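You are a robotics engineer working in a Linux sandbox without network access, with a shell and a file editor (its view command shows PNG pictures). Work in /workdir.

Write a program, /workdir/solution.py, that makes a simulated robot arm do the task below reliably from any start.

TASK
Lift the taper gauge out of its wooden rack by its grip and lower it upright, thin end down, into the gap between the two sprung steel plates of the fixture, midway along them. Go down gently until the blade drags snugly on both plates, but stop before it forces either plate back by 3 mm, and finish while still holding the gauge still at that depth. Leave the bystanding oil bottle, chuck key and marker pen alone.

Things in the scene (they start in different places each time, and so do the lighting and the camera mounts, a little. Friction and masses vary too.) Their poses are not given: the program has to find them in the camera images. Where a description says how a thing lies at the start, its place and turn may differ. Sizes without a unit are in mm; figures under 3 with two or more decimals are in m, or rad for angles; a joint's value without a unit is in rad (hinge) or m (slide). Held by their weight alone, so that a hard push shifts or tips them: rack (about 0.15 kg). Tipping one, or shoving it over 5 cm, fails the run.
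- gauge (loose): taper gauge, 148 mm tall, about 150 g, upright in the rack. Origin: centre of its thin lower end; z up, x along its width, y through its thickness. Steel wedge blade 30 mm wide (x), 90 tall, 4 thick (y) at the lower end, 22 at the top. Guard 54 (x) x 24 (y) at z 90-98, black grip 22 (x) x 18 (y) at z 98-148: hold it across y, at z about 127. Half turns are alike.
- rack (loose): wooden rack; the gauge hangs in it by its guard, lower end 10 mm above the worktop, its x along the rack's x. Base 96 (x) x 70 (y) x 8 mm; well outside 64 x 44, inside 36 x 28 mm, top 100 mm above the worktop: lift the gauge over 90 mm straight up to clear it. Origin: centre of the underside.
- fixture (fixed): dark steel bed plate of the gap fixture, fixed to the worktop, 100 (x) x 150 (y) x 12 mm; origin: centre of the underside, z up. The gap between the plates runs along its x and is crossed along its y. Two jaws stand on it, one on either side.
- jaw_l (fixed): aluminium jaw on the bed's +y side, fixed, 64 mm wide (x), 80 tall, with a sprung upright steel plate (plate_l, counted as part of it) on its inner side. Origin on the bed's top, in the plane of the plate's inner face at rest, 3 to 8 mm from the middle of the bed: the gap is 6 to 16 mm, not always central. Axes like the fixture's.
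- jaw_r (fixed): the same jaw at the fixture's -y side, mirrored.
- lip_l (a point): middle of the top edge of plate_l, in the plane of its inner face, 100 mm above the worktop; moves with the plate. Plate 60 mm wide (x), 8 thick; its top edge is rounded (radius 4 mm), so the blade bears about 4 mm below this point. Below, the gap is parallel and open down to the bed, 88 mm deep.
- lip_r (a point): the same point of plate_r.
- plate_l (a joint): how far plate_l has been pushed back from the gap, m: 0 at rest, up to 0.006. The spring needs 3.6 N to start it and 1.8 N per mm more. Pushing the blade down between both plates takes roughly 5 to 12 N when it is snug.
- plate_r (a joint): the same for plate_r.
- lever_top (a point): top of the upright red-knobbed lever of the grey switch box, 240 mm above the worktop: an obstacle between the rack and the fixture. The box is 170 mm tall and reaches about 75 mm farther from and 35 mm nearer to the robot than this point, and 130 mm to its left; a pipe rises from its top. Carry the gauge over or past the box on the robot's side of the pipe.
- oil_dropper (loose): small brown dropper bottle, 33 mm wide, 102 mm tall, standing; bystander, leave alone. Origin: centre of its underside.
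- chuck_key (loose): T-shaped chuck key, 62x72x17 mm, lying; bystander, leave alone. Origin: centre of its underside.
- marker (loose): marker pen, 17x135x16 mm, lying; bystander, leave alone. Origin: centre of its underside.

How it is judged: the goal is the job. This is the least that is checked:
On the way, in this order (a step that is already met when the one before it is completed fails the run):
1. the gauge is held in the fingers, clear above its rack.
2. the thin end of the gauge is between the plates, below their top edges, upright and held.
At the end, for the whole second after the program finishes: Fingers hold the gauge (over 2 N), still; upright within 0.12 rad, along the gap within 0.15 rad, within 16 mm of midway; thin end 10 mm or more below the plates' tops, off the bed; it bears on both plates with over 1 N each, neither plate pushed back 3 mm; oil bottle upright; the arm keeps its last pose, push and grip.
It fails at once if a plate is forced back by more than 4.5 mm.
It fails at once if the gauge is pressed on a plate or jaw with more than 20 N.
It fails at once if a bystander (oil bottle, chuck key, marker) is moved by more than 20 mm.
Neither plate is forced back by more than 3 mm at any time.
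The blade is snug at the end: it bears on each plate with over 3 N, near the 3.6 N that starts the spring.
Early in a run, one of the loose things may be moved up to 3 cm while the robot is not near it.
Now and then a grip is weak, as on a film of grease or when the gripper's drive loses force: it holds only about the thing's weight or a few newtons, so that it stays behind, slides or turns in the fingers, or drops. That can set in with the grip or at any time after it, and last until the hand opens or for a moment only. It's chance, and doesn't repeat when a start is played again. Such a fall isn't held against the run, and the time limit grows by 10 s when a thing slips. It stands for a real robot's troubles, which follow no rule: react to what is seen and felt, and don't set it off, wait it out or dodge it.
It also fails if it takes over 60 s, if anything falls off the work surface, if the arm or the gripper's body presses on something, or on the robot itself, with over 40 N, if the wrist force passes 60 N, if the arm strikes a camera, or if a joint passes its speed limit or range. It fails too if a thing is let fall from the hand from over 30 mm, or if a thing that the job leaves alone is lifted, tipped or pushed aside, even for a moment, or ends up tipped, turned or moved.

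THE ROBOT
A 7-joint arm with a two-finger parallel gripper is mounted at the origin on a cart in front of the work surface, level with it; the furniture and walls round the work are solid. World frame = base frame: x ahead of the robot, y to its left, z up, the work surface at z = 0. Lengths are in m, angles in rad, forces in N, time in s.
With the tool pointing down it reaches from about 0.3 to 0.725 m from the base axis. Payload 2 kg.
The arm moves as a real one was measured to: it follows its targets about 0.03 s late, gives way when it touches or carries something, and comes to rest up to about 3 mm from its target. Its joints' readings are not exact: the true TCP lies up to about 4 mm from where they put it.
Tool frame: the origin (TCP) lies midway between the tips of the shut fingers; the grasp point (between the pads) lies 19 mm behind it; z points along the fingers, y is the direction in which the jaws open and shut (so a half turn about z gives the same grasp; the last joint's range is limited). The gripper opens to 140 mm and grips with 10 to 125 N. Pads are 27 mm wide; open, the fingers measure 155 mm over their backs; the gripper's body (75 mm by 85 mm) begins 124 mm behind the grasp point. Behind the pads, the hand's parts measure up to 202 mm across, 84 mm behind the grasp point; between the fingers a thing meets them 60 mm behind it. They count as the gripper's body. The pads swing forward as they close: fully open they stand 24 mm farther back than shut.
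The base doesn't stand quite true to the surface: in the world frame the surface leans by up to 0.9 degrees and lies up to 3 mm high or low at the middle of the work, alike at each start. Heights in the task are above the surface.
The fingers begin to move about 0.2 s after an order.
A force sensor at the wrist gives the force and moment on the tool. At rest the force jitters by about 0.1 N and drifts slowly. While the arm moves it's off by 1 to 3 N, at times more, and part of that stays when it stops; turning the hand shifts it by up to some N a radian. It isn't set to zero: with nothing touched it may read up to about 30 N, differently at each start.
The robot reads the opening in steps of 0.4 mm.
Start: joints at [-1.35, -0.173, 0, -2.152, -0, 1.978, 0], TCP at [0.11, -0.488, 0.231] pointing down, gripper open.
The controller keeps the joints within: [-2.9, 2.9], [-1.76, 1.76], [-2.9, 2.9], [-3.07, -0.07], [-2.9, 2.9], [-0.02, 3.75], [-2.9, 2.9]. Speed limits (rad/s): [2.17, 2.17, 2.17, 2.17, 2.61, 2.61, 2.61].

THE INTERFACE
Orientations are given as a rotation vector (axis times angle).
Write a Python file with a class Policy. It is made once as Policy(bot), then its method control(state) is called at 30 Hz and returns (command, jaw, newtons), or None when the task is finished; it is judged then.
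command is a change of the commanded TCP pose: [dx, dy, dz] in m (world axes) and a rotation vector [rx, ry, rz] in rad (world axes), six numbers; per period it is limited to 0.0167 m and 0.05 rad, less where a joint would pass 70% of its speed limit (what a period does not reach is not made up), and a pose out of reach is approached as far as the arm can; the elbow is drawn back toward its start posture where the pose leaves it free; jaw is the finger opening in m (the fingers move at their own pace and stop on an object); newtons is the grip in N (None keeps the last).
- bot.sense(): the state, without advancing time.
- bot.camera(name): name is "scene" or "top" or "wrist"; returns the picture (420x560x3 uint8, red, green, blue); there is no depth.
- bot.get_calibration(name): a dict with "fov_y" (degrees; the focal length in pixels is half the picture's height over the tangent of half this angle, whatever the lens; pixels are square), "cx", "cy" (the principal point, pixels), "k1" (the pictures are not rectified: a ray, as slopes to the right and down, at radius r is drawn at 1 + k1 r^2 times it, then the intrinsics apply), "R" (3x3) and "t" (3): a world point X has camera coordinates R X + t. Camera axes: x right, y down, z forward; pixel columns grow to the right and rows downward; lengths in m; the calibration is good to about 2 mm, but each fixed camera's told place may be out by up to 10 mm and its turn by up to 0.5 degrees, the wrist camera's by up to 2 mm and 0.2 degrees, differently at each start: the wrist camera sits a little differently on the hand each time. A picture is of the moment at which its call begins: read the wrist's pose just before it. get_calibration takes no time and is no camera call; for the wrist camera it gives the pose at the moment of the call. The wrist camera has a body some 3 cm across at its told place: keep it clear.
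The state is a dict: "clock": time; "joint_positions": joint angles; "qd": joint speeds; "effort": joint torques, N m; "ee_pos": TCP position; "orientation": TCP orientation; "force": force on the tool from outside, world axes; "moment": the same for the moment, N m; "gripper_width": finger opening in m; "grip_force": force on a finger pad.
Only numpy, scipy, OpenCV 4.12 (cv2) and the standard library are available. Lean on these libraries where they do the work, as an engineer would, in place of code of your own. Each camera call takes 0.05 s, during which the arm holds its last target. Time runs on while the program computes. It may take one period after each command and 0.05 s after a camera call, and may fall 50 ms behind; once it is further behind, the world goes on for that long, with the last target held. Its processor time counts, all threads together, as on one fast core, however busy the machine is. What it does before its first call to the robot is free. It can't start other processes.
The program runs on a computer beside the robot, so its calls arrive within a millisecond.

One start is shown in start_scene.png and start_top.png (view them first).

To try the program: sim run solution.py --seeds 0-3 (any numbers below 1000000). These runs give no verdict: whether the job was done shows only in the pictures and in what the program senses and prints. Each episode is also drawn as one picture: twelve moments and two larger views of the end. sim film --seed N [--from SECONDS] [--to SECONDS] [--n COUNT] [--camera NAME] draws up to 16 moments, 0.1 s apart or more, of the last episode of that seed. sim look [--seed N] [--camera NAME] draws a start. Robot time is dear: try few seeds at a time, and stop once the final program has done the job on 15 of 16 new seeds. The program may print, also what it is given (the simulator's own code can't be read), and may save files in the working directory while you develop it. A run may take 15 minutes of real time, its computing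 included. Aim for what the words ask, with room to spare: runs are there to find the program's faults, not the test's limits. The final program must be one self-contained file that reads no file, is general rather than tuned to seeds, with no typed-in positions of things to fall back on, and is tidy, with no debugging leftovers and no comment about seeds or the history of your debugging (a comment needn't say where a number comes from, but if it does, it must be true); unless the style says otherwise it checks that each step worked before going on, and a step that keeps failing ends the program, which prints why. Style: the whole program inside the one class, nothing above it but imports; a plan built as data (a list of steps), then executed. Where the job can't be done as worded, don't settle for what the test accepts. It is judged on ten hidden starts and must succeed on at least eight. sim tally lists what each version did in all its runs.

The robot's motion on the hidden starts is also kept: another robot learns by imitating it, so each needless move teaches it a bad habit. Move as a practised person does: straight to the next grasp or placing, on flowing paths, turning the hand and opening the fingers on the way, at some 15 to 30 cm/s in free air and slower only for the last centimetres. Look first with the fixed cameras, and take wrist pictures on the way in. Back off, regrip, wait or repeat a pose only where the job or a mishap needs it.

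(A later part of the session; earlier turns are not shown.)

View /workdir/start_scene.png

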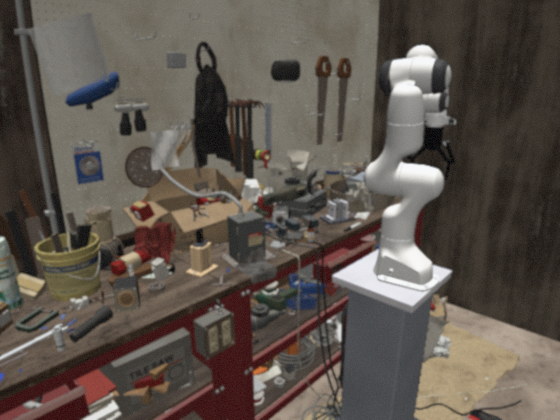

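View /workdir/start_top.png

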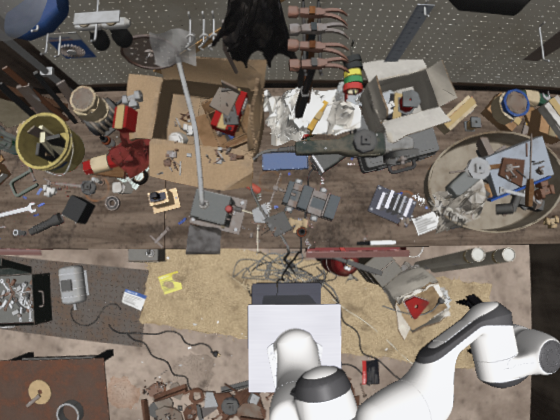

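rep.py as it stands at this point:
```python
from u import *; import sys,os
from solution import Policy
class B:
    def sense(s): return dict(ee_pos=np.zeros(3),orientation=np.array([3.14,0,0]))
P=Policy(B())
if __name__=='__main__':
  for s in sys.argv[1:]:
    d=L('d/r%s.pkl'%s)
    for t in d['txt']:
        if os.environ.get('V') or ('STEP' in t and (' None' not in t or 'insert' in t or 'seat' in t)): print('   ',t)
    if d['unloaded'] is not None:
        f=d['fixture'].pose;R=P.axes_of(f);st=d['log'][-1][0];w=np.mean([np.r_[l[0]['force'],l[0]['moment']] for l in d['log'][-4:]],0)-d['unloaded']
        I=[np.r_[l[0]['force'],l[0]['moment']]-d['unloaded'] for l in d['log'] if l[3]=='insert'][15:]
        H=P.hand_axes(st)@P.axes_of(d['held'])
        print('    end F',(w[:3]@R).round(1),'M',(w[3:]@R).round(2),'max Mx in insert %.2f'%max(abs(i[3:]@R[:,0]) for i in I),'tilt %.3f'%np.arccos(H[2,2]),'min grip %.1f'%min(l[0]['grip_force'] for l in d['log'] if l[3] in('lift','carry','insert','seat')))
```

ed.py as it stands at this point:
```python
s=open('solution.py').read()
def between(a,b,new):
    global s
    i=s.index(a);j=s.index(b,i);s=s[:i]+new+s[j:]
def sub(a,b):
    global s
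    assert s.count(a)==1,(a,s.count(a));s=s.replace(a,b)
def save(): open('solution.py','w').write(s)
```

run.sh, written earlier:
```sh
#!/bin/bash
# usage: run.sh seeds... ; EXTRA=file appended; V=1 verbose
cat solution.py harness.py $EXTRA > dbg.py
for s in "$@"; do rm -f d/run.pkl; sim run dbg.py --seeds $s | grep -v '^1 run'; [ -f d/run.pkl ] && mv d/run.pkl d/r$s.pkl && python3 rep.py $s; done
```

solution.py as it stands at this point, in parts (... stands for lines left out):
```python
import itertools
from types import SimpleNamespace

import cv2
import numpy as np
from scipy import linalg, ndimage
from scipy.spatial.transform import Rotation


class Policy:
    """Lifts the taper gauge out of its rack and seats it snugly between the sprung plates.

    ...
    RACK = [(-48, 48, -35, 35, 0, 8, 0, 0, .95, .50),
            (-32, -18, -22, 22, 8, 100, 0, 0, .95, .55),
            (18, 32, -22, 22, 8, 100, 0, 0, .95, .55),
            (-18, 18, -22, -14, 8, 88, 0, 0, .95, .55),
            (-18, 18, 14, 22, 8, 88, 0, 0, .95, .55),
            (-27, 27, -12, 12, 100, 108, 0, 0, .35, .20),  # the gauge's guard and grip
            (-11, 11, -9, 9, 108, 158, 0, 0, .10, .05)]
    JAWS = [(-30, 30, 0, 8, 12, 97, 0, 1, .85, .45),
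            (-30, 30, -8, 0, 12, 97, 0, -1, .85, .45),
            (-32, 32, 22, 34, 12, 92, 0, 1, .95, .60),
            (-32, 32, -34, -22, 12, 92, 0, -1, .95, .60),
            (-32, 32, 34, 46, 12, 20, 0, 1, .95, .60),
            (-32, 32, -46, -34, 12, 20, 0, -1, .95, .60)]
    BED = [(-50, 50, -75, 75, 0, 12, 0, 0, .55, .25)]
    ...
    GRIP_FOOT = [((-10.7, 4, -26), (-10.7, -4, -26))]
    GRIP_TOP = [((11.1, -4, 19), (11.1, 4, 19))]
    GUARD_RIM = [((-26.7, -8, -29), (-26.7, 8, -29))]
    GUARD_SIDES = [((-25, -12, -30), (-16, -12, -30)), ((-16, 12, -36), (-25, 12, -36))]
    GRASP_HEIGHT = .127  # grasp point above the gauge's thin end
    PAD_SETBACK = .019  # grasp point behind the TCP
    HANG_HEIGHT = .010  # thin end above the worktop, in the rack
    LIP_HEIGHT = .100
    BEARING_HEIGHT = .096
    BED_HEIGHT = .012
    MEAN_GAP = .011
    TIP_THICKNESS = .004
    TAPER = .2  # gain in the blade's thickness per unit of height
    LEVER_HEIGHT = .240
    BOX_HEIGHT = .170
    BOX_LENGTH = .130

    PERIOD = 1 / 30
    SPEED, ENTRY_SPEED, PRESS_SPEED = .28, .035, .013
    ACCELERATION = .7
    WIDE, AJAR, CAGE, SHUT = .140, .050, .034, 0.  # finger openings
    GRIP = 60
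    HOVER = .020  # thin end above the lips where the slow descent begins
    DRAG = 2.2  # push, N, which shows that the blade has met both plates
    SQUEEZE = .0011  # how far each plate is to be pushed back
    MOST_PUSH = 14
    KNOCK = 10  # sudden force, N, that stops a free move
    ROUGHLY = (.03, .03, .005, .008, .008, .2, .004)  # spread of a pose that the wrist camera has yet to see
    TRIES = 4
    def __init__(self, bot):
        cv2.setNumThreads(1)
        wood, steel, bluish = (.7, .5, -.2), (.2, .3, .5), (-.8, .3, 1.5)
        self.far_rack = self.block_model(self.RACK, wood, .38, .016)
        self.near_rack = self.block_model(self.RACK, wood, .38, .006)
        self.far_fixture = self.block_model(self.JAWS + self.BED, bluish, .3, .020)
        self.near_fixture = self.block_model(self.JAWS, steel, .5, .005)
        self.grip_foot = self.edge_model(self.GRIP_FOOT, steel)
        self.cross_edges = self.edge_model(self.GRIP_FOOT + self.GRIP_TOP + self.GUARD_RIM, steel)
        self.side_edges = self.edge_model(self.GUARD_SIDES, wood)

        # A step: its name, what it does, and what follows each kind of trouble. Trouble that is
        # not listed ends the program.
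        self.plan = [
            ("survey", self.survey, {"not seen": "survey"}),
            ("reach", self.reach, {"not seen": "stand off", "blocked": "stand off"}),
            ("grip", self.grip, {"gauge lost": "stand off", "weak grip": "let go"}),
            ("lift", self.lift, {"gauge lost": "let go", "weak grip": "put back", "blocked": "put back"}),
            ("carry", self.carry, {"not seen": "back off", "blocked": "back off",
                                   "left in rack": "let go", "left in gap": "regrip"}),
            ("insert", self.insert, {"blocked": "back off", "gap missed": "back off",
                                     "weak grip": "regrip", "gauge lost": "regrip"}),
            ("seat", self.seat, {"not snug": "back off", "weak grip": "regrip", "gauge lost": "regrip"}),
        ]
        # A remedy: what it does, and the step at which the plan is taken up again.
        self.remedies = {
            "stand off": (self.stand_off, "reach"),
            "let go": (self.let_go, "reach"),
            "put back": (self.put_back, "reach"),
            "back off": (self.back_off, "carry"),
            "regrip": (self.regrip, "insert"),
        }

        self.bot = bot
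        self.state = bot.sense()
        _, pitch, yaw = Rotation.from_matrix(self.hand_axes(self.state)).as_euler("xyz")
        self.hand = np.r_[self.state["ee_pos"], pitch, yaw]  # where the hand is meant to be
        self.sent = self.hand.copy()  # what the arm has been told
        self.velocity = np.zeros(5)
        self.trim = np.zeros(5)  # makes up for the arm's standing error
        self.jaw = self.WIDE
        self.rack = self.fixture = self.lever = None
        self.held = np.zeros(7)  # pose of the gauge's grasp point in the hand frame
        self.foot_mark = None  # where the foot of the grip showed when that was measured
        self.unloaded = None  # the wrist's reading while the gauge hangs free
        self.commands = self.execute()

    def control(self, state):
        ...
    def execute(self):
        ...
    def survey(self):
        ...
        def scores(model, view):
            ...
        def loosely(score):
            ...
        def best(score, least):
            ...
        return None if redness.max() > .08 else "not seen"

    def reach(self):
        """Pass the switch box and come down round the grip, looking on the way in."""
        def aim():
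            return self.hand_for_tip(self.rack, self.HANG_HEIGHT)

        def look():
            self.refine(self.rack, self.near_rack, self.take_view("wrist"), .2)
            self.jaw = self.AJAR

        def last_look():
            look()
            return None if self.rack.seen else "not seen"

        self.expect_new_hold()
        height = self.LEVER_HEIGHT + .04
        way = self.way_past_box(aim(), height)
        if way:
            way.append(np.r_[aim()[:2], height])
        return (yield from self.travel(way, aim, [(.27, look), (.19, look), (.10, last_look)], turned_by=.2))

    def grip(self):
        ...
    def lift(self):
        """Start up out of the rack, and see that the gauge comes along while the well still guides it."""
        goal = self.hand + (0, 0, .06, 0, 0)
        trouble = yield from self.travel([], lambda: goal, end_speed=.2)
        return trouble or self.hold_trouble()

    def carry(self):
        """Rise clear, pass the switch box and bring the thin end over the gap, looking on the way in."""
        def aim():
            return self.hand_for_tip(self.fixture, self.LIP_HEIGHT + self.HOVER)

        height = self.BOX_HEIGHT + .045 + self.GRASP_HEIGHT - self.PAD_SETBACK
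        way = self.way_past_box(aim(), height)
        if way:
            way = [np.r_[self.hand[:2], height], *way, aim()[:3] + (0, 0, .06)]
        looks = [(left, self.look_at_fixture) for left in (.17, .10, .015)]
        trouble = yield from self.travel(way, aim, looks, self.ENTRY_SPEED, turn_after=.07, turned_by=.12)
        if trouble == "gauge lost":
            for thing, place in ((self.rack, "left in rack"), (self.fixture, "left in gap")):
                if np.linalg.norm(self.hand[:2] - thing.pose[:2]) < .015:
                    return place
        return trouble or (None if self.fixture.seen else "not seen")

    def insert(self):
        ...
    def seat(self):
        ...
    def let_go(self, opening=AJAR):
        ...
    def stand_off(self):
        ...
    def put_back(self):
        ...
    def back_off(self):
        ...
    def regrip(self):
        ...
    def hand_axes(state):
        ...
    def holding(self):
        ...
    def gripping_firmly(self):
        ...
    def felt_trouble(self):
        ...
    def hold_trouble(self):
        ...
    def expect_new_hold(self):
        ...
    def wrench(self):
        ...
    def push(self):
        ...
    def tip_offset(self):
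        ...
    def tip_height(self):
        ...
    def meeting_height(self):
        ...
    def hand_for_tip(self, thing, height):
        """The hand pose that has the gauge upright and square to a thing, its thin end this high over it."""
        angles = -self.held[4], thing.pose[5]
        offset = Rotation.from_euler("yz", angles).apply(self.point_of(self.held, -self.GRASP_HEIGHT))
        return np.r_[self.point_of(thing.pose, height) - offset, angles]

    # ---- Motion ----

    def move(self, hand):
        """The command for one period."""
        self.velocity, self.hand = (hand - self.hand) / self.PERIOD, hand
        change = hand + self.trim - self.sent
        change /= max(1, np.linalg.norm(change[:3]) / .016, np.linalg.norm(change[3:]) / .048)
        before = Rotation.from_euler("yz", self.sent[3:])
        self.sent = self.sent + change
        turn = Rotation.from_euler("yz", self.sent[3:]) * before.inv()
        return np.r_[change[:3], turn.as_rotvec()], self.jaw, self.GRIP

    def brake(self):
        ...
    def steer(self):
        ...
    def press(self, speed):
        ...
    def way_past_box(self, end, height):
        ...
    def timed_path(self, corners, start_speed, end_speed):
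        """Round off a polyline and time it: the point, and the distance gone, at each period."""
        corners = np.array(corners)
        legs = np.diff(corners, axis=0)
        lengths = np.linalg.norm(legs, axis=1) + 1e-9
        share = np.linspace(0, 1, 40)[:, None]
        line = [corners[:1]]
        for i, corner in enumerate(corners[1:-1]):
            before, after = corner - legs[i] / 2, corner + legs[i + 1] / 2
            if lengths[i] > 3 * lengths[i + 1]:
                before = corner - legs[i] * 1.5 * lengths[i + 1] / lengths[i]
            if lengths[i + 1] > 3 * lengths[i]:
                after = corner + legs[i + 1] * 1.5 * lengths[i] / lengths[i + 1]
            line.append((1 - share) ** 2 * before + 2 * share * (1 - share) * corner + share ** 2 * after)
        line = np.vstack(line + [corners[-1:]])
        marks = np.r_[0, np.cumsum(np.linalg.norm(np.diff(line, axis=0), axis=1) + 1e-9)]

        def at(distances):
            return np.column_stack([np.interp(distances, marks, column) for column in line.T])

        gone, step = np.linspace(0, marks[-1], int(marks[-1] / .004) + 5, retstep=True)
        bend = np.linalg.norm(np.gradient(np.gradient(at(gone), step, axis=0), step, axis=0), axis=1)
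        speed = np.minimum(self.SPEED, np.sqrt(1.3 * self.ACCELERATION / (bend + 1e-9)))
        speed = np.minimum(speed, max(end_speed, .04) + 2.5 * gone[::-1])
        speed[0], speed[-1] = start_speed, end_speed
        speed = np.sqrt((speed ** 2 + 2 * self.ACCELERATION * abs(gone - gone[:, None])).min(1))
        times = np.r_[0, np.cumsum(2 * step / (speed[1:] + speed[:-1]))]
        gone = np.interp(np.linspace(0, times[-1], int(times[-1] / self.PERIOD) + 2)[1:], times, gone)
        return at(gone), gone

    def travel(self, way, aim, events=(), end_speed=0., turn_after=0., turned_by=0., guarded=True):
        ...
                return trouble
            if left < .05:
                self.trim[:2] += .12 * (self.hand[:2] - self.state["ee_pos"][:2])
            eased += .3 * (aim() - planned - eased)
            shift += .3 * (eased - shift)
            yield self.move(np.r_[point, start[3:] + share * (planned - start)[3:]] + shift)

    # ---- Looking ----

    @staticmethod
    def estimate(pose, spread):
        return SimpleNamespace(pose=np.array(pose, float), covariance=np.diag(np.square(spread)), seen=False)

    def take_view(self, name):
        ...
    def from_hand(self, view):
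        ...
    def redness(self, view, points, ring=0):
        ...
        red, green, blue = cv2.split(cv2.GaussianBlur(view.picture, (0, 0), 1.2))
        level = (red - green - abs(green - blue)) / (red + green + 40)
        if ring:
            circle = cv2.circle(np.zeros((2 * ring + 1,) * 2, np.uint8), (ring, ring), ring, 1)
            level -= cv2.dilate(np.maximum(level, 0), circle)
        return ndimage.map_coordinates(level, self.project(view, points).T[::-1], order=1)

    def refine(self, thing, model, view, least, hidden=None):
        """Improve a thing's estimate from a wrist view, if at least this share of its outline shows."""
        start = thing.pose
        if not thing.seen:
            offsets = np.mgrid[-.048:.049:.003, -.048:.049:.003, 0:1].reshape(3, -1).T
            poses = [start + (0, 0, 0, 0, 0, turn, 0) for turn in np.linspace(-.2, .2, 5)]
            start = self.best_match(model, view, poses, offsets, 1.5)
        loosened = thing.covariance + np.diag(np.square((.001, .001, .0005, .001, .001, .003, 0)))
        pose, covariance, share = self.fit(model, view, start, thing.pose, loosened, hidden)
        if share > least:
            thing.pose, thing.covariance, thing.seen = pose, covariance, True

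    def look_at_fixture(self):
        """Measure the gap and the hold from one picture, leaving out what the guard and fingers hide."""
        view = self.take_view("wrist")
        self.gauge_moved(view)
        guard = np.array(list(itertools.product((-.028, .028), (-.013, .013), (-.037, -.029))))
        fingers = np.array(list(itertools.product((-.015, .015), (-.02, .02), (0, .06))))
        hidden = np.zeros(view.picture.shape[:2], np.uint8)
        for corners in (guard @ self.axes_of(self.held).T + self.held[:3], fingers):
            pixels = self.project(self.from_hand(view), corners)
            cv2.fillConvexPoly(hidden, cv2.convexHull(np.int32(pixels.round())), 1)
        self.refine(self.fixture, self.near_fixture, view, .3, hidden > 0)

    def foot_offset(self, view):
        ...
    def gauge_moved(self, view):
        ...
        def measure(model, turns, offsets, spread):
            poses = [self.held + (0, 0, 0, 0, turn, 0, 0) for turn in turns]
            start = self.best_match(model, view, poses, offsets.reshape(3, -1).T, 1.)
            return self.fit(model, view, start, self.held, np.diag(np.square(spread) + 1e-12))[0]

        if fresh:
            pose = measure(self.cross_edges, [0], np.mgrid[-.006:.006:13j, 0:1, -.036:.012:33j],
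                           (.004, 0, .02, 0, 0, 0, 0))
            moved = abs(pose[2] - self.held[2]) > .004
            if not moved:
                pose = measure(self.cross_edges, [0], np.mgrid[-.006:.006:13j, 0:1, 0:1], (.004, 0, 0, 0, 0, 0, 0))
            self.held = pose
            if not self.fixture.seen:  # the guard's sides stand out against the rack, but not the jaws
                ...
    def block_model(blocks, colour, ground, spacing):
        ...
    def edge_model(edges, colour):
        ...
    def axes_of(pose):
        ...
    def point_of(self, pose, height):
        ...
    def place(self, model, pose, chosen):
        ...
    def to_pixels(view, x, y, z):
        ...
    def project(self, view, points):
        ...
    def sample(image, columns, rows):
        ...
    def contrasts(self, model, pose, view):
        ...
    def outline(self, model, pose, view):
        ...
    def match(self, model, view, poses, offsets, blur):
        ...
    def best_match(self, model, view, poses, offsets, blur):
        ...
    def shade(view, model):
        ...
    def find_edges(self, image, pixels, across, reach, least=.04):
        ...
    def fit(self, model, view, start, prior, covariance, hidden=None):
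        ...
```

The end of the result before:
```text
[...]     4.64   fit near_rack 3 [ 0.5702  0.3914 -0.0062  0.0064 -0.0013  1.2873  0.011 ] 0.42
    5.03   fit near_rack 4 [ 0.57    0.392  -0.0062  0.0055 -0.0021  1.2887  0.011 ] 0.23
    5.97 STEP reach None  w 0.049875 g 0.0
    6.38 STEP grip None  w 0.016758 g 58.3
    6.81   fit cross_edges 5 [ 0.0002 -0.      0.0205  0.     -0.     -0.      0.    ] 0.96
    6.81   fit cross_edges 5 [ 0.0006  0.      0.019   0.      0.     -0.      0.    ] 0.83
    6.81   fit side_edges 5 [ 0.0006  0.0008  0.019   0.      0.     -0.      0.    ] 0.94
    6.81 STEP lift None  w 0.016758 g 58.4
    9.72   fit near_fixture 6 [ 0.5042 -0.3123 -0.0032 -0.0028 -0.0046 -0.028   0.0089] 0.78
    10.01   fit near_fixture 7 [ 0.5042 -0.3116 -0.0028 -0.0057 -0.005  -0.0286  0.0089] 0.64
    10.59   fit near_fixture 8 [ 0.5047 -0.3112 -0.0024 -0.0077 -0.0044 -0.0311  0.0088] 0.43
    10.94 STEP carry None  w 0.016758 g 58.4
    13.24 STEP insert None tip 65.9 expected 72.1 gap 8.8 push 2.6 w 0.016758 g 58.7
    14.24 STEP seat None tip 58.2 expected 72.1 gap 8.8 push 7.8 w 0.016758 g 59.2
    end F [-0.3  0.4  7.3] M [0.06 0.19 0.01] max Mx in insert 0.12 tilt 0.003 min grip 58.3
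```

```bash
cd /workdir; cat > show.py <<'E'
from rep import *
o=[]
for s in sys.argv[1:]:
    d=L('d/r%s.pkl'%s);seen={}
    for n,i,pose,sh in d['fits']:
        if n!='side_edges': seen[n,i]=(pose,sh)
    for (n,i),(pose,sh) in seen.items():
        v=d['views'][i]
        im=draw(P,getattr(P,n),pose,P.from_hand(v) if 'edges' in n else v,55,380);cv2.putText(im,'%s %s %d %.2f'%(s,v.phase,i,sh),(3,15),0,.5,(0,0,255),2);o.append(im)
W('d/a.png',grid(o,5 if len(o)>12 else 4))
E
cat > tr.py <<'E'
from rep import *
s,a,b,k=sys.argv[1],*map(float,sys.argv[2:5]);d=L('d/r%s.pkl'%s);f=d['fixture'].pose;R=P.axes_of(f);u=d['unloaded'] if d['unloaded'] is not None else np.zeros(6)
for st,h,se,ph in d['log'][::int(k)]:
    if a<st['clock']<b: print('%.2f'%st['clock'],ph,((st['ee_pos']-f[:3])@R*1e3).round(1),((st['force']-u[:3])@R).round(1),((st['moment']-u[3:])@R).round(2),'%.1f %.1f'%(st['gripper_width']*1e3,st['grip_force']))
E
python3 show.py 2 11; V=1 python3 rep.py 2; python3 tr.py 2 5.8 11 6; python3 tr.py 2 12 18 3; echo;  python3 tr.py 11 6.2 13 6
```

View /workdir/d/a.png

```text
    0.85 STEP survey None (array([0.546 , 0.424 , 1.0472]), array([ 0.486 , -0.272 , -0.5236]), array([0.462, 0.204, 0.23 ])) w 0.140049 g 0.0
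    4.25   fit near_rack 2 [ 0.5432  0.4236 -0.0075  0.      0.0028  1.1009  0.011 ] 0.60
    4.60   fit near_rack 3 [ 0.5427  0.4237 -0.0074 -0.0013  0.0041  1.0992  0.011 ] 0.58
    5.02   fit near_rack 4 [ 0.5415  0.4238 -0.0065 -0.0021  0.0008  1.1009  0.011 ] 0.81
    5.93 STEP reach None  w 0.049875 g 0.0
    6.33 STEP grip None  w 0.016758 g 58.7
    6.77   fit cross_edges 5 [-0.0008  0.      0.0211 -0.      0.     -0.      0.    ] 0.88
    6.77   fit cross_edges 5 [-0.0003  0.      0.019   0.      0.     -0.      0.    ] 0.79
    6.77   fit side_edges 5 [-0.0003 -0.0007  0.019   0.      0.     -0.      0.    ] 0.94
    6.77 STEP lift None  w 0.017157 g 38.9
    9.55   fit near_fixture 6 [ 0.4776 -0.2768 -0.0047 -0.0046 -0.003  -0.4149  0.012 ] 0.58
    9.83   fit near_fixture 7 [ 0.4778 -0.2761 -0.0041 -0.005  -0.0028 -0.4148  0.0119] 0.30
    10.42   fit near_fixture 8 [ 0.478  -0.2737 -0.0035 -0.0069 -0.0025 -0.413   0.0118] 0.50
    10.77 STEP carry None  w 0.017157 g 38.8
    13.57 STEP insert None tip 50.5 expected 56.8 gap 11.8 push 2.8 w 0.017157 g 39.1
    14.47   fit cross_edges 9 [-0.0004 -0.0007  0.0219  0.      0.0235  0.      0.    ] 0.96
    14.47 STEP seat weak grip tip 45.9 expected 56.8 gap 11.8 push 6.5 w 0.017157 g 38.9
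    14.78 STEP let_go None  w 0.031122 g 0.0
    15.35 STEP grip None  w 0.016758 g 58.8
    15.35   fit cross_edges 10 [-0.0012 -0.0007  0.022   0.      0.      0.      0.    ] 1.00
    15.35   fit cross_edges 10 [-0.0005 -0.0007  0.019  -0.      0.      0.      0.    ] 0.67
    15.35 STEP regrip None  w 0.016758 g 58.8
    15.50 STEP insert None tip 46.2 expected 56.8 gap 11.8 push 3.2 w 0.016758 g 59.3
    16.00   fit cross_edges 11 [-0.0005 -0.0007  0.0244 -0.      0.0075  0.      0.    ] 1.00
    16.00 STEP seat weak grip tip 48.0 expected 56.8 gap 11.8 push 3.9 w 0.017556 g 23.5
    16.32 STEP let_go None  w 0.031521 g 0.0
    16.88 STEP grip None  w 0.016758 g 58.8
    16.88   fit cross_edges 12 [ 0.     -0.0007  0.0161 -0.     -0.      0.      0.    ] 0.62
    16.88   fit cross_edges 12 [-0.0006 -0.0007  0.019  -0.      0.      0.      0.    ] 0.62
    16.88 STEP regrip None  w 0.016758 g 58.8
    17.10 STEP insert None tip 48.3 expected 56.8 gap 11.8 push 3.6 w 0.016758 g 59.0
    17.90 STEP seat None tip 42.9 expected 56.8 gap 11.8 push 8.3 w 0.016758 g 59.6
    end F [-0.2 -0.1  8.3] M [0.01 0.22 0.03] max Mx in insert 0.12 tilt 0.003 min grip 23.5
5.97 grip [-220.9  663.7  120.3] [-3.  -0.4  1. ] [-0.15 -0.01 -0.  ] 49.9 0.0
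6.17 grip [-221.3  664.1  119.9] [-2.8 -0.2  1.1] [-0.13  0.01 -0.  ] 43.9 0.0
6.37 lift [-221.5  664.1  120.1] [-2.8 -0.2  1.5] [-0.16  0.14 -0.01] 16.8 59.2
6.57 lift [-220.4  665.   129.9] [-1.5  0.5 -3.2] [-0.11 -0.02 -0.01] 16.8 58.8
6.77 carry [-221.2  663.5  173.9] [-1.   1.6 -0.2] [-0.11  0.   -0.  ] 17.2 38.9
7.02 carry [-220.3  663.7  216.6] [-1.3  1.1 -4. ] [-0.06 -0.05 -0.01] 17.2 38.9
7.22 carry [-222.2  659.6  282.4] [-2.   1.1  1.6] [-0.02 -0.02  0.01] 17.2 38.9
7.42 carry [-231.9  638.7  317.7] [-0.7  0.9 -0.3] [ 0.14 -0.11 -0.01] 17.2 38.9
7.62 carry [-256.4  588.1  336.4] [-1.2 -1.1  3.2] [-0.15  0.04 -0.  ] 17.2 38.9
7.82 carry [-277.9  536.6  332. ] [-3.9 -0.2  0.2] [-0.04  0.11 -0.  ] 17.2 38.9
8.02 carry [-284.7  480.5  332.8] [-2.8  0.3  1.5] [-0.1   0.14  0.01] 17.2 38.9
8.22 carry [-272.8  426.6  331.2] [-3.  -0.9 -0.2] [-0.11  0.17 -0.  ] 17.2 38.9
8.42 carry [-245.   377.8  328.2] [ 0.3 -0.1 -0.2] [-0.08  0.02  0.  ] 17.2 38.9
8.62 carry [-216.7  330.3  324.7] [-1.4 -0.4 -2.4] [-0.07  0.03 -0.01] 17.2 38.9
8.82 carry [-186.5  283.7  320.2] [-0.1 -0.5 -0.2] [-0.06  0.02 -0.  ] 17.2 38.9
9.02 carry [-157.   237.1  315.9] [-2.1 -0.6  0.2] [-0.05  0.04 -0.01] 17.2 38.9
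9.22 carry [-125.6  191.6  310.1] [ 1.1  1.1 -2.9] [-0.03  0.02  0.  ] 17.2 38.9
9.42 carry [-94.2 146.  305.4] [-0.9  0.6  0.4] [-0.01  0.02  0.01] 17.2 38.9
9.67 carry [-61.9  98.  299.4] [ 0.1  2.6 -0.1] [0.29 0.11 0.02] 17.2 38.9
9.92 carry [-32.8  39.3 289.5] [ 0.9 -5.3 -0.8] [-0.58 -0.08 -0.03] 17.2 38.8
10.12 carry [-11.1  12.4 280.1] [ 1.5 -1.1  0.1] [ 0.  -0.1  0. ] 17.2 38.8
10.32 carry [  2.4  -7.  255.6] [ 2.1 -2.8 -1.5] [-0.34 -0.16 -0.03] 17.2 38.8
10.57 carry [  1.3  -0.7 239.3] [ 0.5 -0.3 -0. ] [-0.04 -0.03 -0.01] 17.2 38.8
10.77 insert [ -0.4   0.1 228.5] [ 0.3  0.2 -0.8] [0.03 0.06 0.  ] 17.2 38.8
10.97 insert [  0.9  -0.3 222.1] [ 0.3 -0.1 -0. ] [-0.05 -0.02 -0.  ] 17.2 38.8
12.07 insert [  0.7   0.3 183.5] [ 0.7  0.  -0.4] [-0.01  0.01  0.  ] 17.2 38.8
12.17 insert [  0.7   0.3 180. ] [ 0.3  0.7 -1.1] [-0.    0.01  0.  ] 17.2 38.8
12.27 insert [  0.7   0.3 176.5] [ 1.1 -0.5 -0. ] [-0.    0.01  0.  ] 17.2 38.8
12.37 insert [  0.7   0.3 173.3] [ 0.1  0.2 -0.4] [-0.01  0.01 -0.  ] 17.2 38.8
12.47 insert [  0.8   0.3 171.2] [ 0.5 -0.8 -0.3] [-0.01  0.01  0.  ] 17.2 38.8
12.57 insert [  0.8   0.3 169.9] [ 0.7 -0.2 -0.6] [-0.    0.01  0.01] 17.2 38.8
12.67 insert [  0.8   0.4 168.7] [ 0.3 -0.6 -0.1] [-0.01  0.01  0.  ] 17.2 38.8
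12.77 insert [  0.8   0.4 167.4] [ 0.4 -0.   0.1] [-0.01  0.01 -0.  ] 17.2 38.8
12.87 insert [  0.8   0.4 166. ] [-0.2  0.2  0.4] [-0.01 -0.   -0.01] 17.2 38.8
12.97 insert [  0.8   0.3 164.8] [ 0.5 -0.5  0.2] [-0.05  0.01  0.  ] 17.2 38.9
13.07 insert [  0.8   0.2 163.6] [ 0.5 -0.3 -0.4] [-0.09  0.01  0.  ] 17.2 38.9
13.17 insert [  0.8   0.1 162.3] [ 0.5 -0.4  0.4] [-0.09  0.   -0.  ] 17.2 38.9
13.27 insert [  0.8  -0.  161. ] [0.  0.1 0. ] [-0.12  0.01  0.  ] 17.2 38.9
13.37 insert [  0.8  -0.1 159.7] [ 0.3 -0.4 -0.1] [-0.11  0.01  0.  ] 17.2 38.9
13.47 insert [  1.   -0.1 158.8] [-0.1 -0.6  1.8] [-0.1   0.13  0.03] 17.2 39.1
13.57 seat [  1.   -0.2 158.5] [-0.5 -0.3  2.8] [-0.02  0.13  0.03] 17.2 39.1
13.67 seat [  1.3  -0.1 158.1] [ 0.3 -0.3  4.4] [-0.04  0.13  0.03] 17.2 39.2
13.77 seat [  1.7  -0.1 157.5] [ 0.3 -0.   4.6] [-0.03  0.08  0.04] 17.2 38.9
13.87 seat [  1.8  -0.1 156.3] [ 0.6 -0.3  4.6] [-0.03  0.05  0.04] 17.2 38.9
13.97 seat [  1.8  -0.1 154.8] [ 0.1 -0.1  5.8] [-0.02  0.11  0.04] 17.2 39.2
14.07 seat [  1.9  -0.1 153.8] [ 0.4 -0.1  5.9] [-0.02  0.12  0.03] 17.2 38.9
14.17 seat [  1.9  -0.1 152.9] [0.8 0.  6.6] [-0.03  0.12  0.05] 17.2 38.9
14.27 seat [  1.9  -0.1 151.7] [-0.2  0.1  6.4] [-0.03  0.13  0.04] 17.2 38.9
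14.37 seat [  2.   -0.1 151. ] [0.1 0.1 6.4] [-0.05  0.15  0.04] 17.2 38.9
14.47 let_go [  2.   -0.1 151. ] [-0.2 -0.   6.5] [-0.04  0.16  0.04] 17.2 38.9
14.62 let_go [  2.   -0.1 151. ] [-0.2 -0.   6.8] [-0.08  0.18  0.04] 17.2 38.9
14.72 let_go [  2.   -0.1 151. ] [ 0.3 -0.   6.7] [-0.08  0.19  0.05] 17.2 38.9
14.82 let_go [  1.    0.1 149.3] [-0.3 -0.2  0.5] [ 0.02  0.04 -0.  ] 33.9 0.0
14.92 let_go [  0.9   0.1 148.6] [-0.5 -0.3  0.1] [0.01 0.05 0.  ] 33.9 0.0
15.02 grip [  2.7  -0.4 152.3] [ 0.3 -0.8  1.5] [-0.02 -0.06 -0.  ] 33.9 0.0
15.12 grip [  1.7  -0.3 154.7] [-0.6 -0.2  2. ] [-0.01  0.04 -0.01] 33.9 0.0
15.22 grip [  1.4  -0.1 154.4] [ 0.  -0.1  0.8] [-0.01  0.03 -0.01] 33.9 0.0
15.32 grip [  1.3  -0.1 154.3] [-0.6 -0.1  1.7] [0.02 0.09 0.03] 16.8 58.8
15.47 insert [  1.3  -0.1 154.3] [ 0.2 -0.2  2.3] [-0.08  0.    0.02] 16.8 58.8
15.57 seat [  1.2  -0.1 154.1] [-0.   0.1  4.4] [-0.1  -0.03  0.04] 17.2 34.0
15.67 seat [  1.   -0.2 153.4] [0.4 0.4 3.9] [-0.04 -0.02  0.03] 17.6 23.7
15.77 seat [  1.   -0.2 151.8] [0.  0.4 3.9] [-0.06  0.01  0.04] 17.6 23.5
15.87 seat [  1.1  -0.2 150.6] [-0.4  0.3  3.8] [-0.05  0.14  0.04] 17.6 23.8
15.97 seat [  1.1  -0.2 150.6] [-0.2 -0.1  3.9] [-0.03  0.17  0.04] 17.6 23.5
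16.12 let_go [  1.1  -0.2 150.6] [-0.3 -0.1  4.5] [-0.06  0.18  0.04] 17.6 23.5
16.22 let_go [  1.1  -0.2 150.6] [-0.4 -0.1  4.5] [-0.07  0.19  0.04] 17.6 23.5
16.32 let_go [  0.7  -0.1 150.1] [0.2 0.1 1.5] [-0.01  0.   -0.  ] 31.5 0.0
16.42 let_go [  0.5  -0.1 149.8] [0.1 0.2 0.7] [0.01 0.06 0.  ] 33.9 0.0
16.52 let_go [  2.3  -0.6 152.9] [ 1.1 -0.8  1.1] [-0.03 -0.05  0.  ] 33.9 0.0
16.62 grip [  1.6  -0.6 156.5] [-0.5 -0.1  1.5] [-0.02  0.03 -0.01] 33.9 0.0
16.72 grip [  1.   -0.4 156.8] [ 0.3 -0.4  1. ] [-0.02  0.01 -0.  ] 33.9 0.0
16.82 grip [  0.9  -0.3 156.5] [ 0.2 -0.6  0.8] [-0.01  0.02 -0.  ] 19.9 0.0
16.97 insert [  0.8  -0.4 156.4] [ 0.6 -0.5  0.9] [-0.01 -0.03  0.04] 16.8 58.8
17.07 insert [  0.8  -0.3 156.3] [ 0.2 -0.2  2.8] [-0.03  0.02  0.02] 16.8 59.0
17.17 seat [  0.8  -0.4 156.2] [-0.  -0.5  5.1] [-0.01  0.07  0.03] 16.8 59.2
17.27 seat [  0.8  -0.4 156.2] [-0.2 -0.5  7.1] [-0.01  0.25  0.04] 16.8 59.4
17.37 seat [  0.8  -0.3 155.6] [-0.3  0.2  7.4] [-0.01  0.2   0.03] 16.8 59.5
17.47 seat [  1.   -0.3 154.1] [-0.3 -0.5  6.8] [0.01 0.2  0.04] 16.8 59.5
17.57 seat [  1.1  -0.3 152.8] [ 0.1 -0.   7.9] [0.02 0.22 0.04] 16.8 59.6
17.67 seat [  1.1  -0.3 151.8] [-0.2 -0.4  8.1] [0.02 0.21 0.04] 16.8 59.6
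17.77 seat [  1.2  -0.3 151. ] [-0.1 -0.2  7.9] [0.02 0.21 0.03] 16.8 59.6
17.87 seat [  1.2  -0.3 150.8] [-0.1  0.1  8.3] [0.01 0.23 0.03] 16.8 59.6

6.34 grip [-236.8  785.9  118.6] [-1.7  2.8  0.5] [-0.09 -0.11  0.01] 16.8 58.7
6.54 lift [-235.9  786.2  121.1] [-2.1  3.4 -1.9] [-0.03 -0.16  0.  ] 16.8 58.7
6.74 lift [-235.9  785.9  154.8] [-1.3  5.  -0.2] [-0.04 -0.16  0.  ] 16.8 58.7
6.99 carry [-236.5  784.5  198.9] [-0.8  3.2 -4.4] [-0.09 -0.13 -0.  ] 16.8 58.7
7.19 carry [-236.   784.3  261.9] [-2.7  2.3  2.2] [ 0.02 -0.21  0.01] 16.8 58.8
7.39 carry [-244.7  771.6  302.4] [-1.   5.9 -3.2] [ 0.45 -0.33  0.  ] 16.4 65.0
7.59 carry [-271.7  728.4  330.7] [-2.2  2.7  1.1] [-0.04 -0.14  0.02] 16.4 62.7
7.79 carry [-302.   679.4  332.6] [0.2 3.9 1. ] [-0.05 -0.12  0.02] 16.4 62.7
7.99 carry [-327.5  630.5  331.4] [-1.8  4.   1.1] [-0.   -0.04  0.02] 16.4 62.7
8.19 carry [-342.1  575.3  332.1] [-1.8  2.  -0.5] [-0.02  0.07  0.03] 16.4 62.8
8.39 carry [-333.   520.9  331.4] [-2.7  1.   1. ] [-0.11  0.14  0.03] 16.4 62.8
8.59 carry [-302.9  473.1  328.6] [-1.1  1.  -0.5] [-0.04 -0.14  0.01] 16.4 62.8
8.79 carry [-275.1  425.1  326.4] [-0.1  0.4  1.7] [-0.07 -0.06  0.02] 16.4 62.8
8.99 carry [-246.3  377.   323. ] [ 0.4  1.  -0.1] [-0.04 -0.07  0.02] 16.4 62.8
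9.19 carry [-217.6  329.1  319.9] [1.3 0.5 1.8] [-0.02 -0.1   0.01] 16.4 62.8
9.39 carry [-189.3  281.5  315.8] [-0.8  1.8 -2.2] [-0.06 -0.    0.02] 16.4 62.8
9.59 carry [-159.   234.9  311.6] [-1.2  0.9  0.7] [-0.02 -0.05  0.02] 16.4 62.8
9.79 carry [-129.4  187.5  308. ] [-0.6 -0.6  0.4] [-0.   -0.02  0.01] 16.4 62.8
9.99 carry [-99.5 139.3 304.1] [-0.   1.2 -0.2] [ 0.02 -0.02  0.01] 16.4 62.8
10.24 carry [-69.5  95.4 299.6] [-1.9  4.3  0.1] [0.51 0.35 0.02] 16.4 62.8
10.49 carry [-26.6  37.3 285.8] [ 1.  -2.2 -1.8] [-0.45 -0.17 -0.01] 16.4 62.8
10.69 carry [ -7.   11.5 278.9] [-1.2  0.3  3.1] [-0.03 -0.06  0.  ] 16.4 62.8
10.89 carry [  4.9  -3.9 250.9] [-0.2 -2.4 -2. ] [-0.25 -0.18 -0.  ] 16.4 62.8
11.14 carry [  3.2   1.6 239.1] [-0.9 -0.3  0.5] [-0.07 -0.06 -0.01] 16.4 62.8
11.34 insert [  2.9   0.8 226.5] [-0.4  0.5  0.1] [ 0.03 -0.01  0.  ] 16.4 62.8
11.54 insert [  3.4   0.1 220.9] [-0.8 -0.3 -0.2] [-0.03 -0.02 -0.01] 16.4 62.8
11.74 insert [  3.3   0.4 213.6] [ 0.5  0.5 -0.3] [ 0.03 -0.02  0.  ] 16.4 62.8
11.94 insert [  3.5   0.6 207. ] [-0.7  1.3  1.5] [ 0.55 -0.01 -0.  ] 16.4 63.0
12.14 insert [  3.3   1.7 199.7] [-0.5  0.9  1.3] [ 0.27 -0.01 -0.01] 16.4 62.9
12.34 insert [  3.5   2.4 192.8] [-0.8  0.1  0.4] [ 0.24 -0.02 -0.  ] 16.4 62.9
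12.54 insert [  3.4   3.1 186. ] [-0.7  0.1  1.1] [ 0.26 -0.01 -0.  ] 16.4 62.9
12.74 insert [  3.5   3.6 181.8] [-0.4  0.4  0.1] [ 0.19 -0.02  0.  ] 16.4 62.9
12.94 insert [  3.4   3.9 179.5] [-1.   0.2  0.3] [ 0.15 -0.02 -0.  ] 16.4 62.9
```

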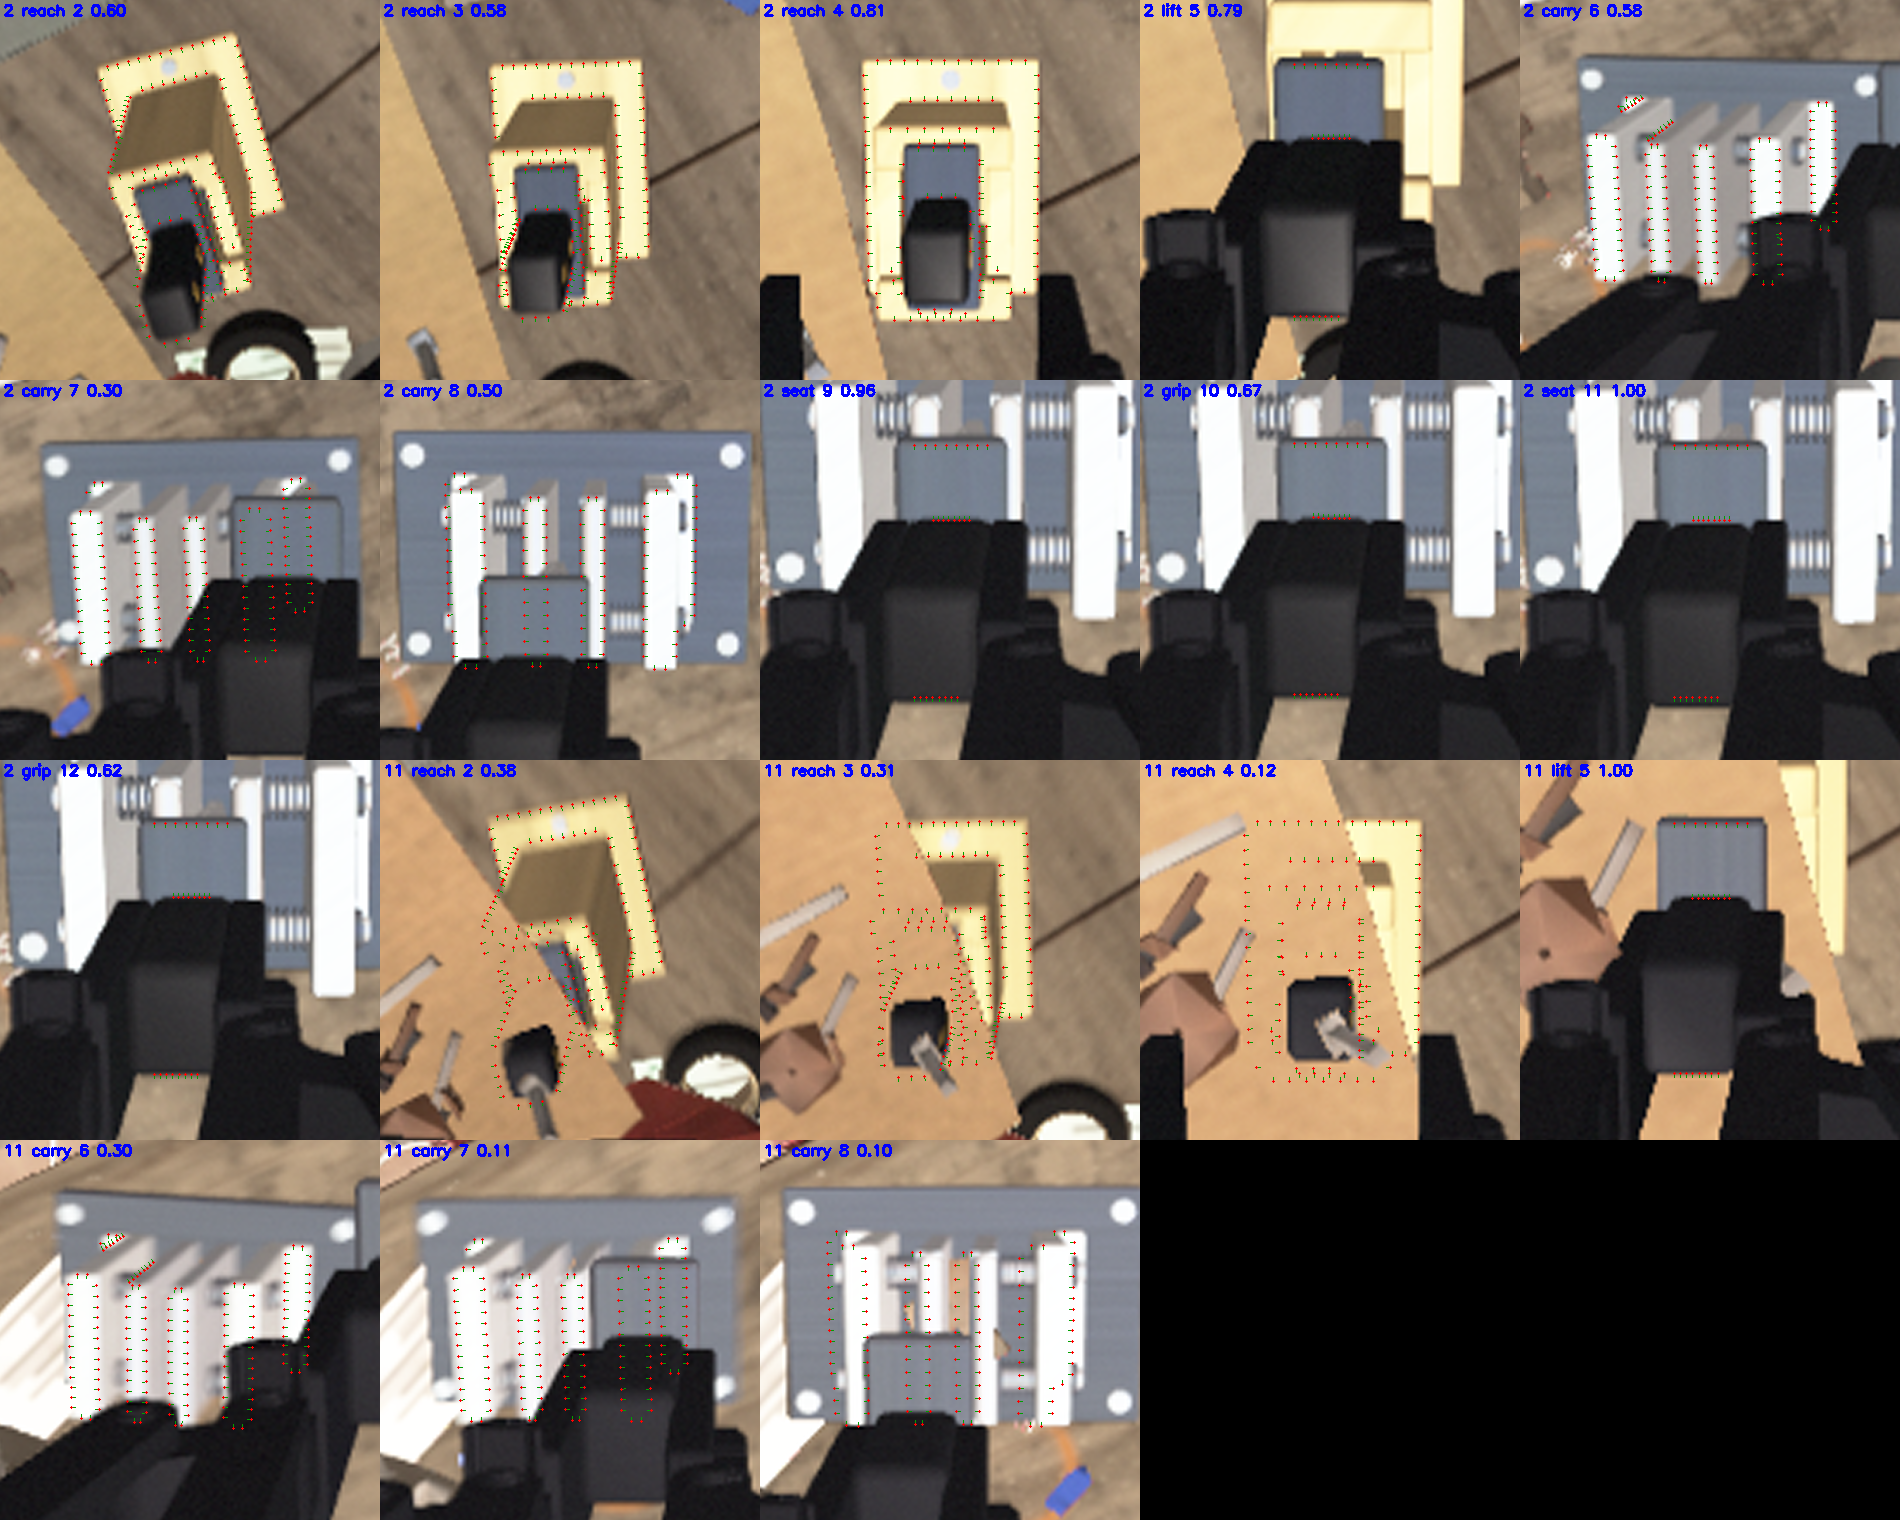

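```bash
cd /workdir; cat > gf.py <<'E'
from rep import *
for s in sys.argv[1:]:
    last=0;o=[]
    for st,_,_,ph in L('d/r%s.pkl'%s)['log']:
        if abs(st['grip_force']-last)>1.5: last=st['grip_force'];o.append('%.2f %s %.0f/%.1f'%(st['clock'],ph[:3],last,st['gripper_width']*1e3))
    print(s,' | '.join(o))
E
python3 gf.py 0 1 2 7 11 31
python3 - <<'E'
from ed import *
between("        gone = np.interp(np.linspace(0, times","    # ---- Looking",'''        return times, np.c_[at(gone), gone]

    def travel(self, way, aim, looks=(), end_speed=0., turn_after=0., turned_by=0., guarded=True):
        """Flow past the corners in `way` to the hand pose `aim()`, which may change meanwhile.

        Each look is (distance left, function that takes one picture); if it reports trouble the move
        ends. The hand turns between `turn_after` from the start and `turned_by` from the end. A
        guarded move stops short at a sudden force.
        """
        start, planned = self.hand, aim()
        times, path = self.timed_path([start[:3], *way, planned[:3]], np.linalg.norm(self.velocity[:3]), end_speed)
        length = path[-1, 3]
        turned = np.interp(path[:, 3], (min(turn_after, length / 4), max(length - turned_by, length / 2)), (0, 1))
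        turned = ndimage.uniform_filter1d(turned, 1 + len(turned) // 8, mode="nearest")
        course = interpolate.make_interp_spline(times, np.c_[path, turned], k=1)
        eased, shift, usual = np.zeros(5), np.zeros(5), self.wrench()[:3]
        time, due = 0., []
        while time < times[-1] - self.PERIOD / 2 or due:
            if self.jaw == self.SHUT and not self.holding():
                return "gauge lost"
            usual += .08 * (self.state["force"] - usual)
            if guarded and np.linalg.norm(self.state["force"] - usual) > self.KNOCK:
                self.velocity = np.zeros(5)
                return "blocked"
            trouble = due and due[-1]()
            if trouble:
                return trouble
            # The target stands still during a picture; longer steps before and after keep the arm flowing.
            span = self.PERIOD + bool(due) * self.PICTURE_TIME / 2
            left = length - course(min(time + span, times[-1]))[3]
            due = [look for distance, look in looks if left <= distance]
            looks = looks[len(due):]
            span += bool(due) * self.PICTURE_TIME / 2
            time += span
            *point, _, share = course(min(time, times[-1]))
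            if left < .04 and end_speed < .1:
                self.trim[:3] += .1 * (self.hand[:3] - self.LAG * self.velocity[:3] - self.state["ee_pos"])
            eased += .3 * (aim() - planned - eased)
            shift += .3 * (eased - shift)
            yield self.move(np.r_[point, start[3:] + share * (planned - start)[3:]] + shift, span)
        return None

''')
sub("from scipy import linalg","from scipy import interpolate, linalg")
sub("the point, and the distance gone, at each period.","times, and the point and distance gone at each.")
sub("        speed = np.minimum(speed, max(end_speed, .04) + 2.5 * gone[::-1])\n",
"        speed = np.minimum(speed, np.maximum(end_speed, np.interp(gone[::-1], (0, .045, .4), (.04, .15, self.SPEED))))\n")
sub("    PERIOD = 1 / 30\n","    PERIOD, PICTURE_TIME, LAG = 1 / 30, .05, .025\n")
sub('''    def move(self, hand):
        """The command for one period."""
        self.velocity, self.hand = (hand - self.hand) / self.PERIOD, hand''','''    def move(self, hand, span=PERIOD):
        """The command that takes the hand to its next pose, `span` seconds farther along its way."""
        self.velocity, self.hand = (hand - self.hand) / span, hand''')
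between("    def refine","    def look_at_fixture",'''    def refine(self, thing, model, view, least, hidden=None):
        """Improve a thing's estimate from a wrist view; true if at least this share of its outline shows."""
        if thing.seen:
            turns, offsets = [0], np.mgrid[-.009:.009:13j, -.009:.009:13j, 0:1]
        else:
            turns, offsets = np.linspace(-.2, .2, 5), np.mgrid[-.054:.054:37j, -.054:.054:37j, 0:1]
        poses = [thing.pose + (0, 0, 0, 0, 0, turn, 0) for turn in turns]
        start = self.best_match(model, view, poses, offsets.reshape(3, -1).T, 1.5)
        # A picture taken on the move is smeared along the way, so it binds the next one less.
        doubt = np.diag(np.square((.001, .001, .0005, .001, .001, .005, .0001)))
        doubt *= 1 + (np.linalg.norm(self.velocity[:3]) / .1) ** 2
        doubt[:3, :3] += np.outer(self.velocity[:3], self.velocity[:3]) * .015 ** 2
        pose, covariance, share = self.fit(model, view, start, thing.pose, thing.covariance + doubt, hidden)
        if share > least:
            thing.pose, thing.covariance, thing.seen = pose, covariance + doubt, True
        return share > least

''')
sub("        self.refine(self.fixture, self.near_fixture, view, .3, hidden > 0)","        return self.refine(self.fixture, self.near_fixture, view, .22, hidden > 0)")
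sub('''        height = self.BOX_HEIGHT +''','''        def look():
            self.look_at_fixture()

        def last_look():
            return None if self.look_at_fixture() else "not seen"

        height = self.BOX_HEIGHT +''')
sub("[(left, self.look_at_fixture) for left in (.17, .10, .015)]","[(.16, look), (.008, last_look)]")
sub("(.27, look), (.19, look), (.10, last_look)","(.26, look), (.17, look), (.08, last_look)")
sub('''        trouble = yield from self.travel([], lambda: goal, end_speed=.2)
        return trouble or self.hold_trouble()''','''        trouble = yield from self.travel([], lambda: goal, [(.03, self.hold_trouble)], end_speed=.18)
        return trouble or self.felt_trouble()''')
sub("(0, 0, .06, 0, 0)","(0, 0, .085, 0, 0)")
save()
E
./run.sh 11 3 4 5 6 8 | grep -v drawn; python3 gf.py 11 3 4 5 6 8
```

```text
0 6.16 gri 2/19.2 | 6.19 lif 58/16.8 | 9.56 car 57/16.8
1 6.46 gri 59/16.8
2 6.30 gri 59/16.8 | 6.60 lif 56/16.8 | 6.63 lif 43/17.2 | 6.67 lif 40/17.2 | 14.75 let 2/23.1 | 14.78 let 0/31.1 | 15.32 gri 59/16.8 | 15.57 sea 34/17.2 | 15.60 sea 26/17.6 | 15.63 sea 24/17.6 | 16.28 let 0/23.5 | 16.85 gri 59/16.4
7 6.17 lif 59/16.4 | 6.61 car 54/16.8 | 6.69 car 48/16.8
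11 6.34 gri 59/16.8 | 7.22 car 42/17.2 | 7.26 car 18/17.6 | 7.29 car 14/17.6 | 7.39 car 65/16.4 | 7.42 car 63/16.4
31 6.34 gri 58/16.8
seed 11: ran (16.83 s, 0.63 s of it while the program computed)
  peaks (forces smoothed over 0.04 s; joint_speed as a share of its limit): {'wrist_N': 6.53, 'joint_speed': 0.76}
    14.07 STEP insert None tip 62.6 expected 62.3 gap 10.7 push 3.1 w 0.016758 g 58.5
    15.33 STEP seat None tip 50.7 expected 62.3 gap 10.7 push 7.7 w 0.016758 g 59.2
    end F [-0.6  0.2  7.4] M [0.04 0.17 0.02] max Mx in insert 0.23 tilt 0.004 min grip 58.3
seed 3: ran (23.28 s, 0.73 s of it while the program computed)
  peaks (forces smoothed over 0.04 s; joint_speed as a share of its limit): {'wrist_N': 8.06, 'joint_speed': 0.44}
  printed:
    Step 'seat': weak grip; going on with 'regrip'.
    Step 'insert': gap missed; going on with 'back off'.
    Step 'seat': weak grip; going on with 'regrip'.
    13.23 STEP insert None tip 70.9 expected 69.6 gap 9.3 push 2.5 w 0.016359 g 63.1
    14.57 STEP seat weak grip tip 56.0 expected 69.6 gap 9.3 push 7.1 w 0.016359 g 63.6
    15.32 STEP insert gap missed tip 55.8 expected 69.6 gap 9.3 push 0.5 w 0.016758 g 58.8
    18.42 STEP insert None tip 73.1 expected 69.3 gap 9.3 push 3.0 w 0.016758 g 59.0
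    19.72 STEP seat weak grip tip 63.4 expected 69.3 gap 9.3 push 6.1 w 0.017157 g 42.2
    20.75 STEP insert None tip 63.9 expected 69.3 gap 9.3 push 3.6 w 0.016758 g 59.0
    21.78 STEP seat None tip 55.5 expected 69.3 gap 9.3 push 8.1 w 0.016758 g 59.6
    end F [-0.6 -0.1  8.3] M [ 0.05  0.09 -0.05] max Mx in insert 0.17 tilt 0.004 min grip 10.9
seed 4: ran (16.89 s, 0.72 s of it while the program computed)
  peaks (forces smoothed over 0.04 s; joint_speed as a share of its limit): {'wrist_N': 7.53, 'joint_speed': 0.57}
    14.03 STEP insert None tip 58.1 expected 56.2 gap 12.0 push 2.4 w 0.016758 g 58.9
    15.39 STEP seat None tip 46.0 expected 56.2 gap 12.0 push 8.2 w 0.016758 g 59.6
    end F [-0.2 -0.1  7.8] M [ 0.04  0.16 -0.02] max Mx in insert 0.05 tilt 0.004 min grip 58.7
seed 5: ran (17.12 s, 0.68 s of it while the program computed)
  peaks (forces smoothed over 0.04 s; joint_speed as a share of its limit): {'wrist_N': 5.19, 'joint_speed': 0.52}
    14.52 STEP insert None tip 44.3 expected 47.6 gap 13.7 push 3.6 w 0.016359 g 59.6
    15.62 STEP seat None tip 33.7 expected 47.6 gap 13.7 push 5.8 w 0.016359 g 59.8
    end F [-0.8  0.5  5.7] M [0.05 0.12 0.02] max Mx in insert 0.10 tilt 0.003 min grip 59.2
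seed 6: ran (16.89 s, 0.69 s of it while the program computed)
  peaks (forces smoothed over 0.04 s; joint_speed as a share of its limit): {'wrist_N': 5.52, 'joint_speed': 0.57}
    14.29 STEP insert None tip 55.6 expected 59.2 gap 11.4 push 2.9 w 0.016359 g 58.9
    15.39 STEP seat None tip 45.5 expected 59.2 gap 11.4 push 6.7 w 0.016359 g 59.4
    end F [-0.1  0.5  6.6] M [ 0.06  0.13 -0.04] max Mx in insert 0.09 tilt 0.003 min grip 58.7
seed 8: ran (16.76 s, 0.72 s of it while the program computed)
  peaks (forces smoothed over 0.04 s; joint_speed as a share of its limit): {'wrist_N': 5.02, 'joint_speed': 0.57}
    14.16 STEP insert None tip 50.9 expected 54.6 gap 12.3 push 2.7 w 0.016758 g 58.7
    15.26 STEP seat None tip 40.7 expected 54.6 gap 12.3 push 6.6 w 0.016758 g 59.1
    end F [-0.5  0.3  6.5] M [0.06 0.13 0.04] max Mx in insert 0.09 tilt 0.002 min grip 58.4
11 6.48 gri 58/16.8
3 6.38 gri 59/16.8 | 12.40 ins 19/17.6 | 12.43 ins 12/17.6 | 12.47 ins 11/17.6 | 12.50 ins 63/16.4 | 14.85 let 0/22.3 | 15.28 gri 59/16.8 | 19.35 sea 57/16.8 | 19.38 sea 46/16.8 | 19.42 sea 43/17.2 | 20.00 let 0/23.1 | 20.53 gri 59/16.8
4 6.67 gri 59/16.8
5 6.50 gri 59/16.4
6 6.54 gri 59/16.4
8 6.54 gri 58/16.8
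```

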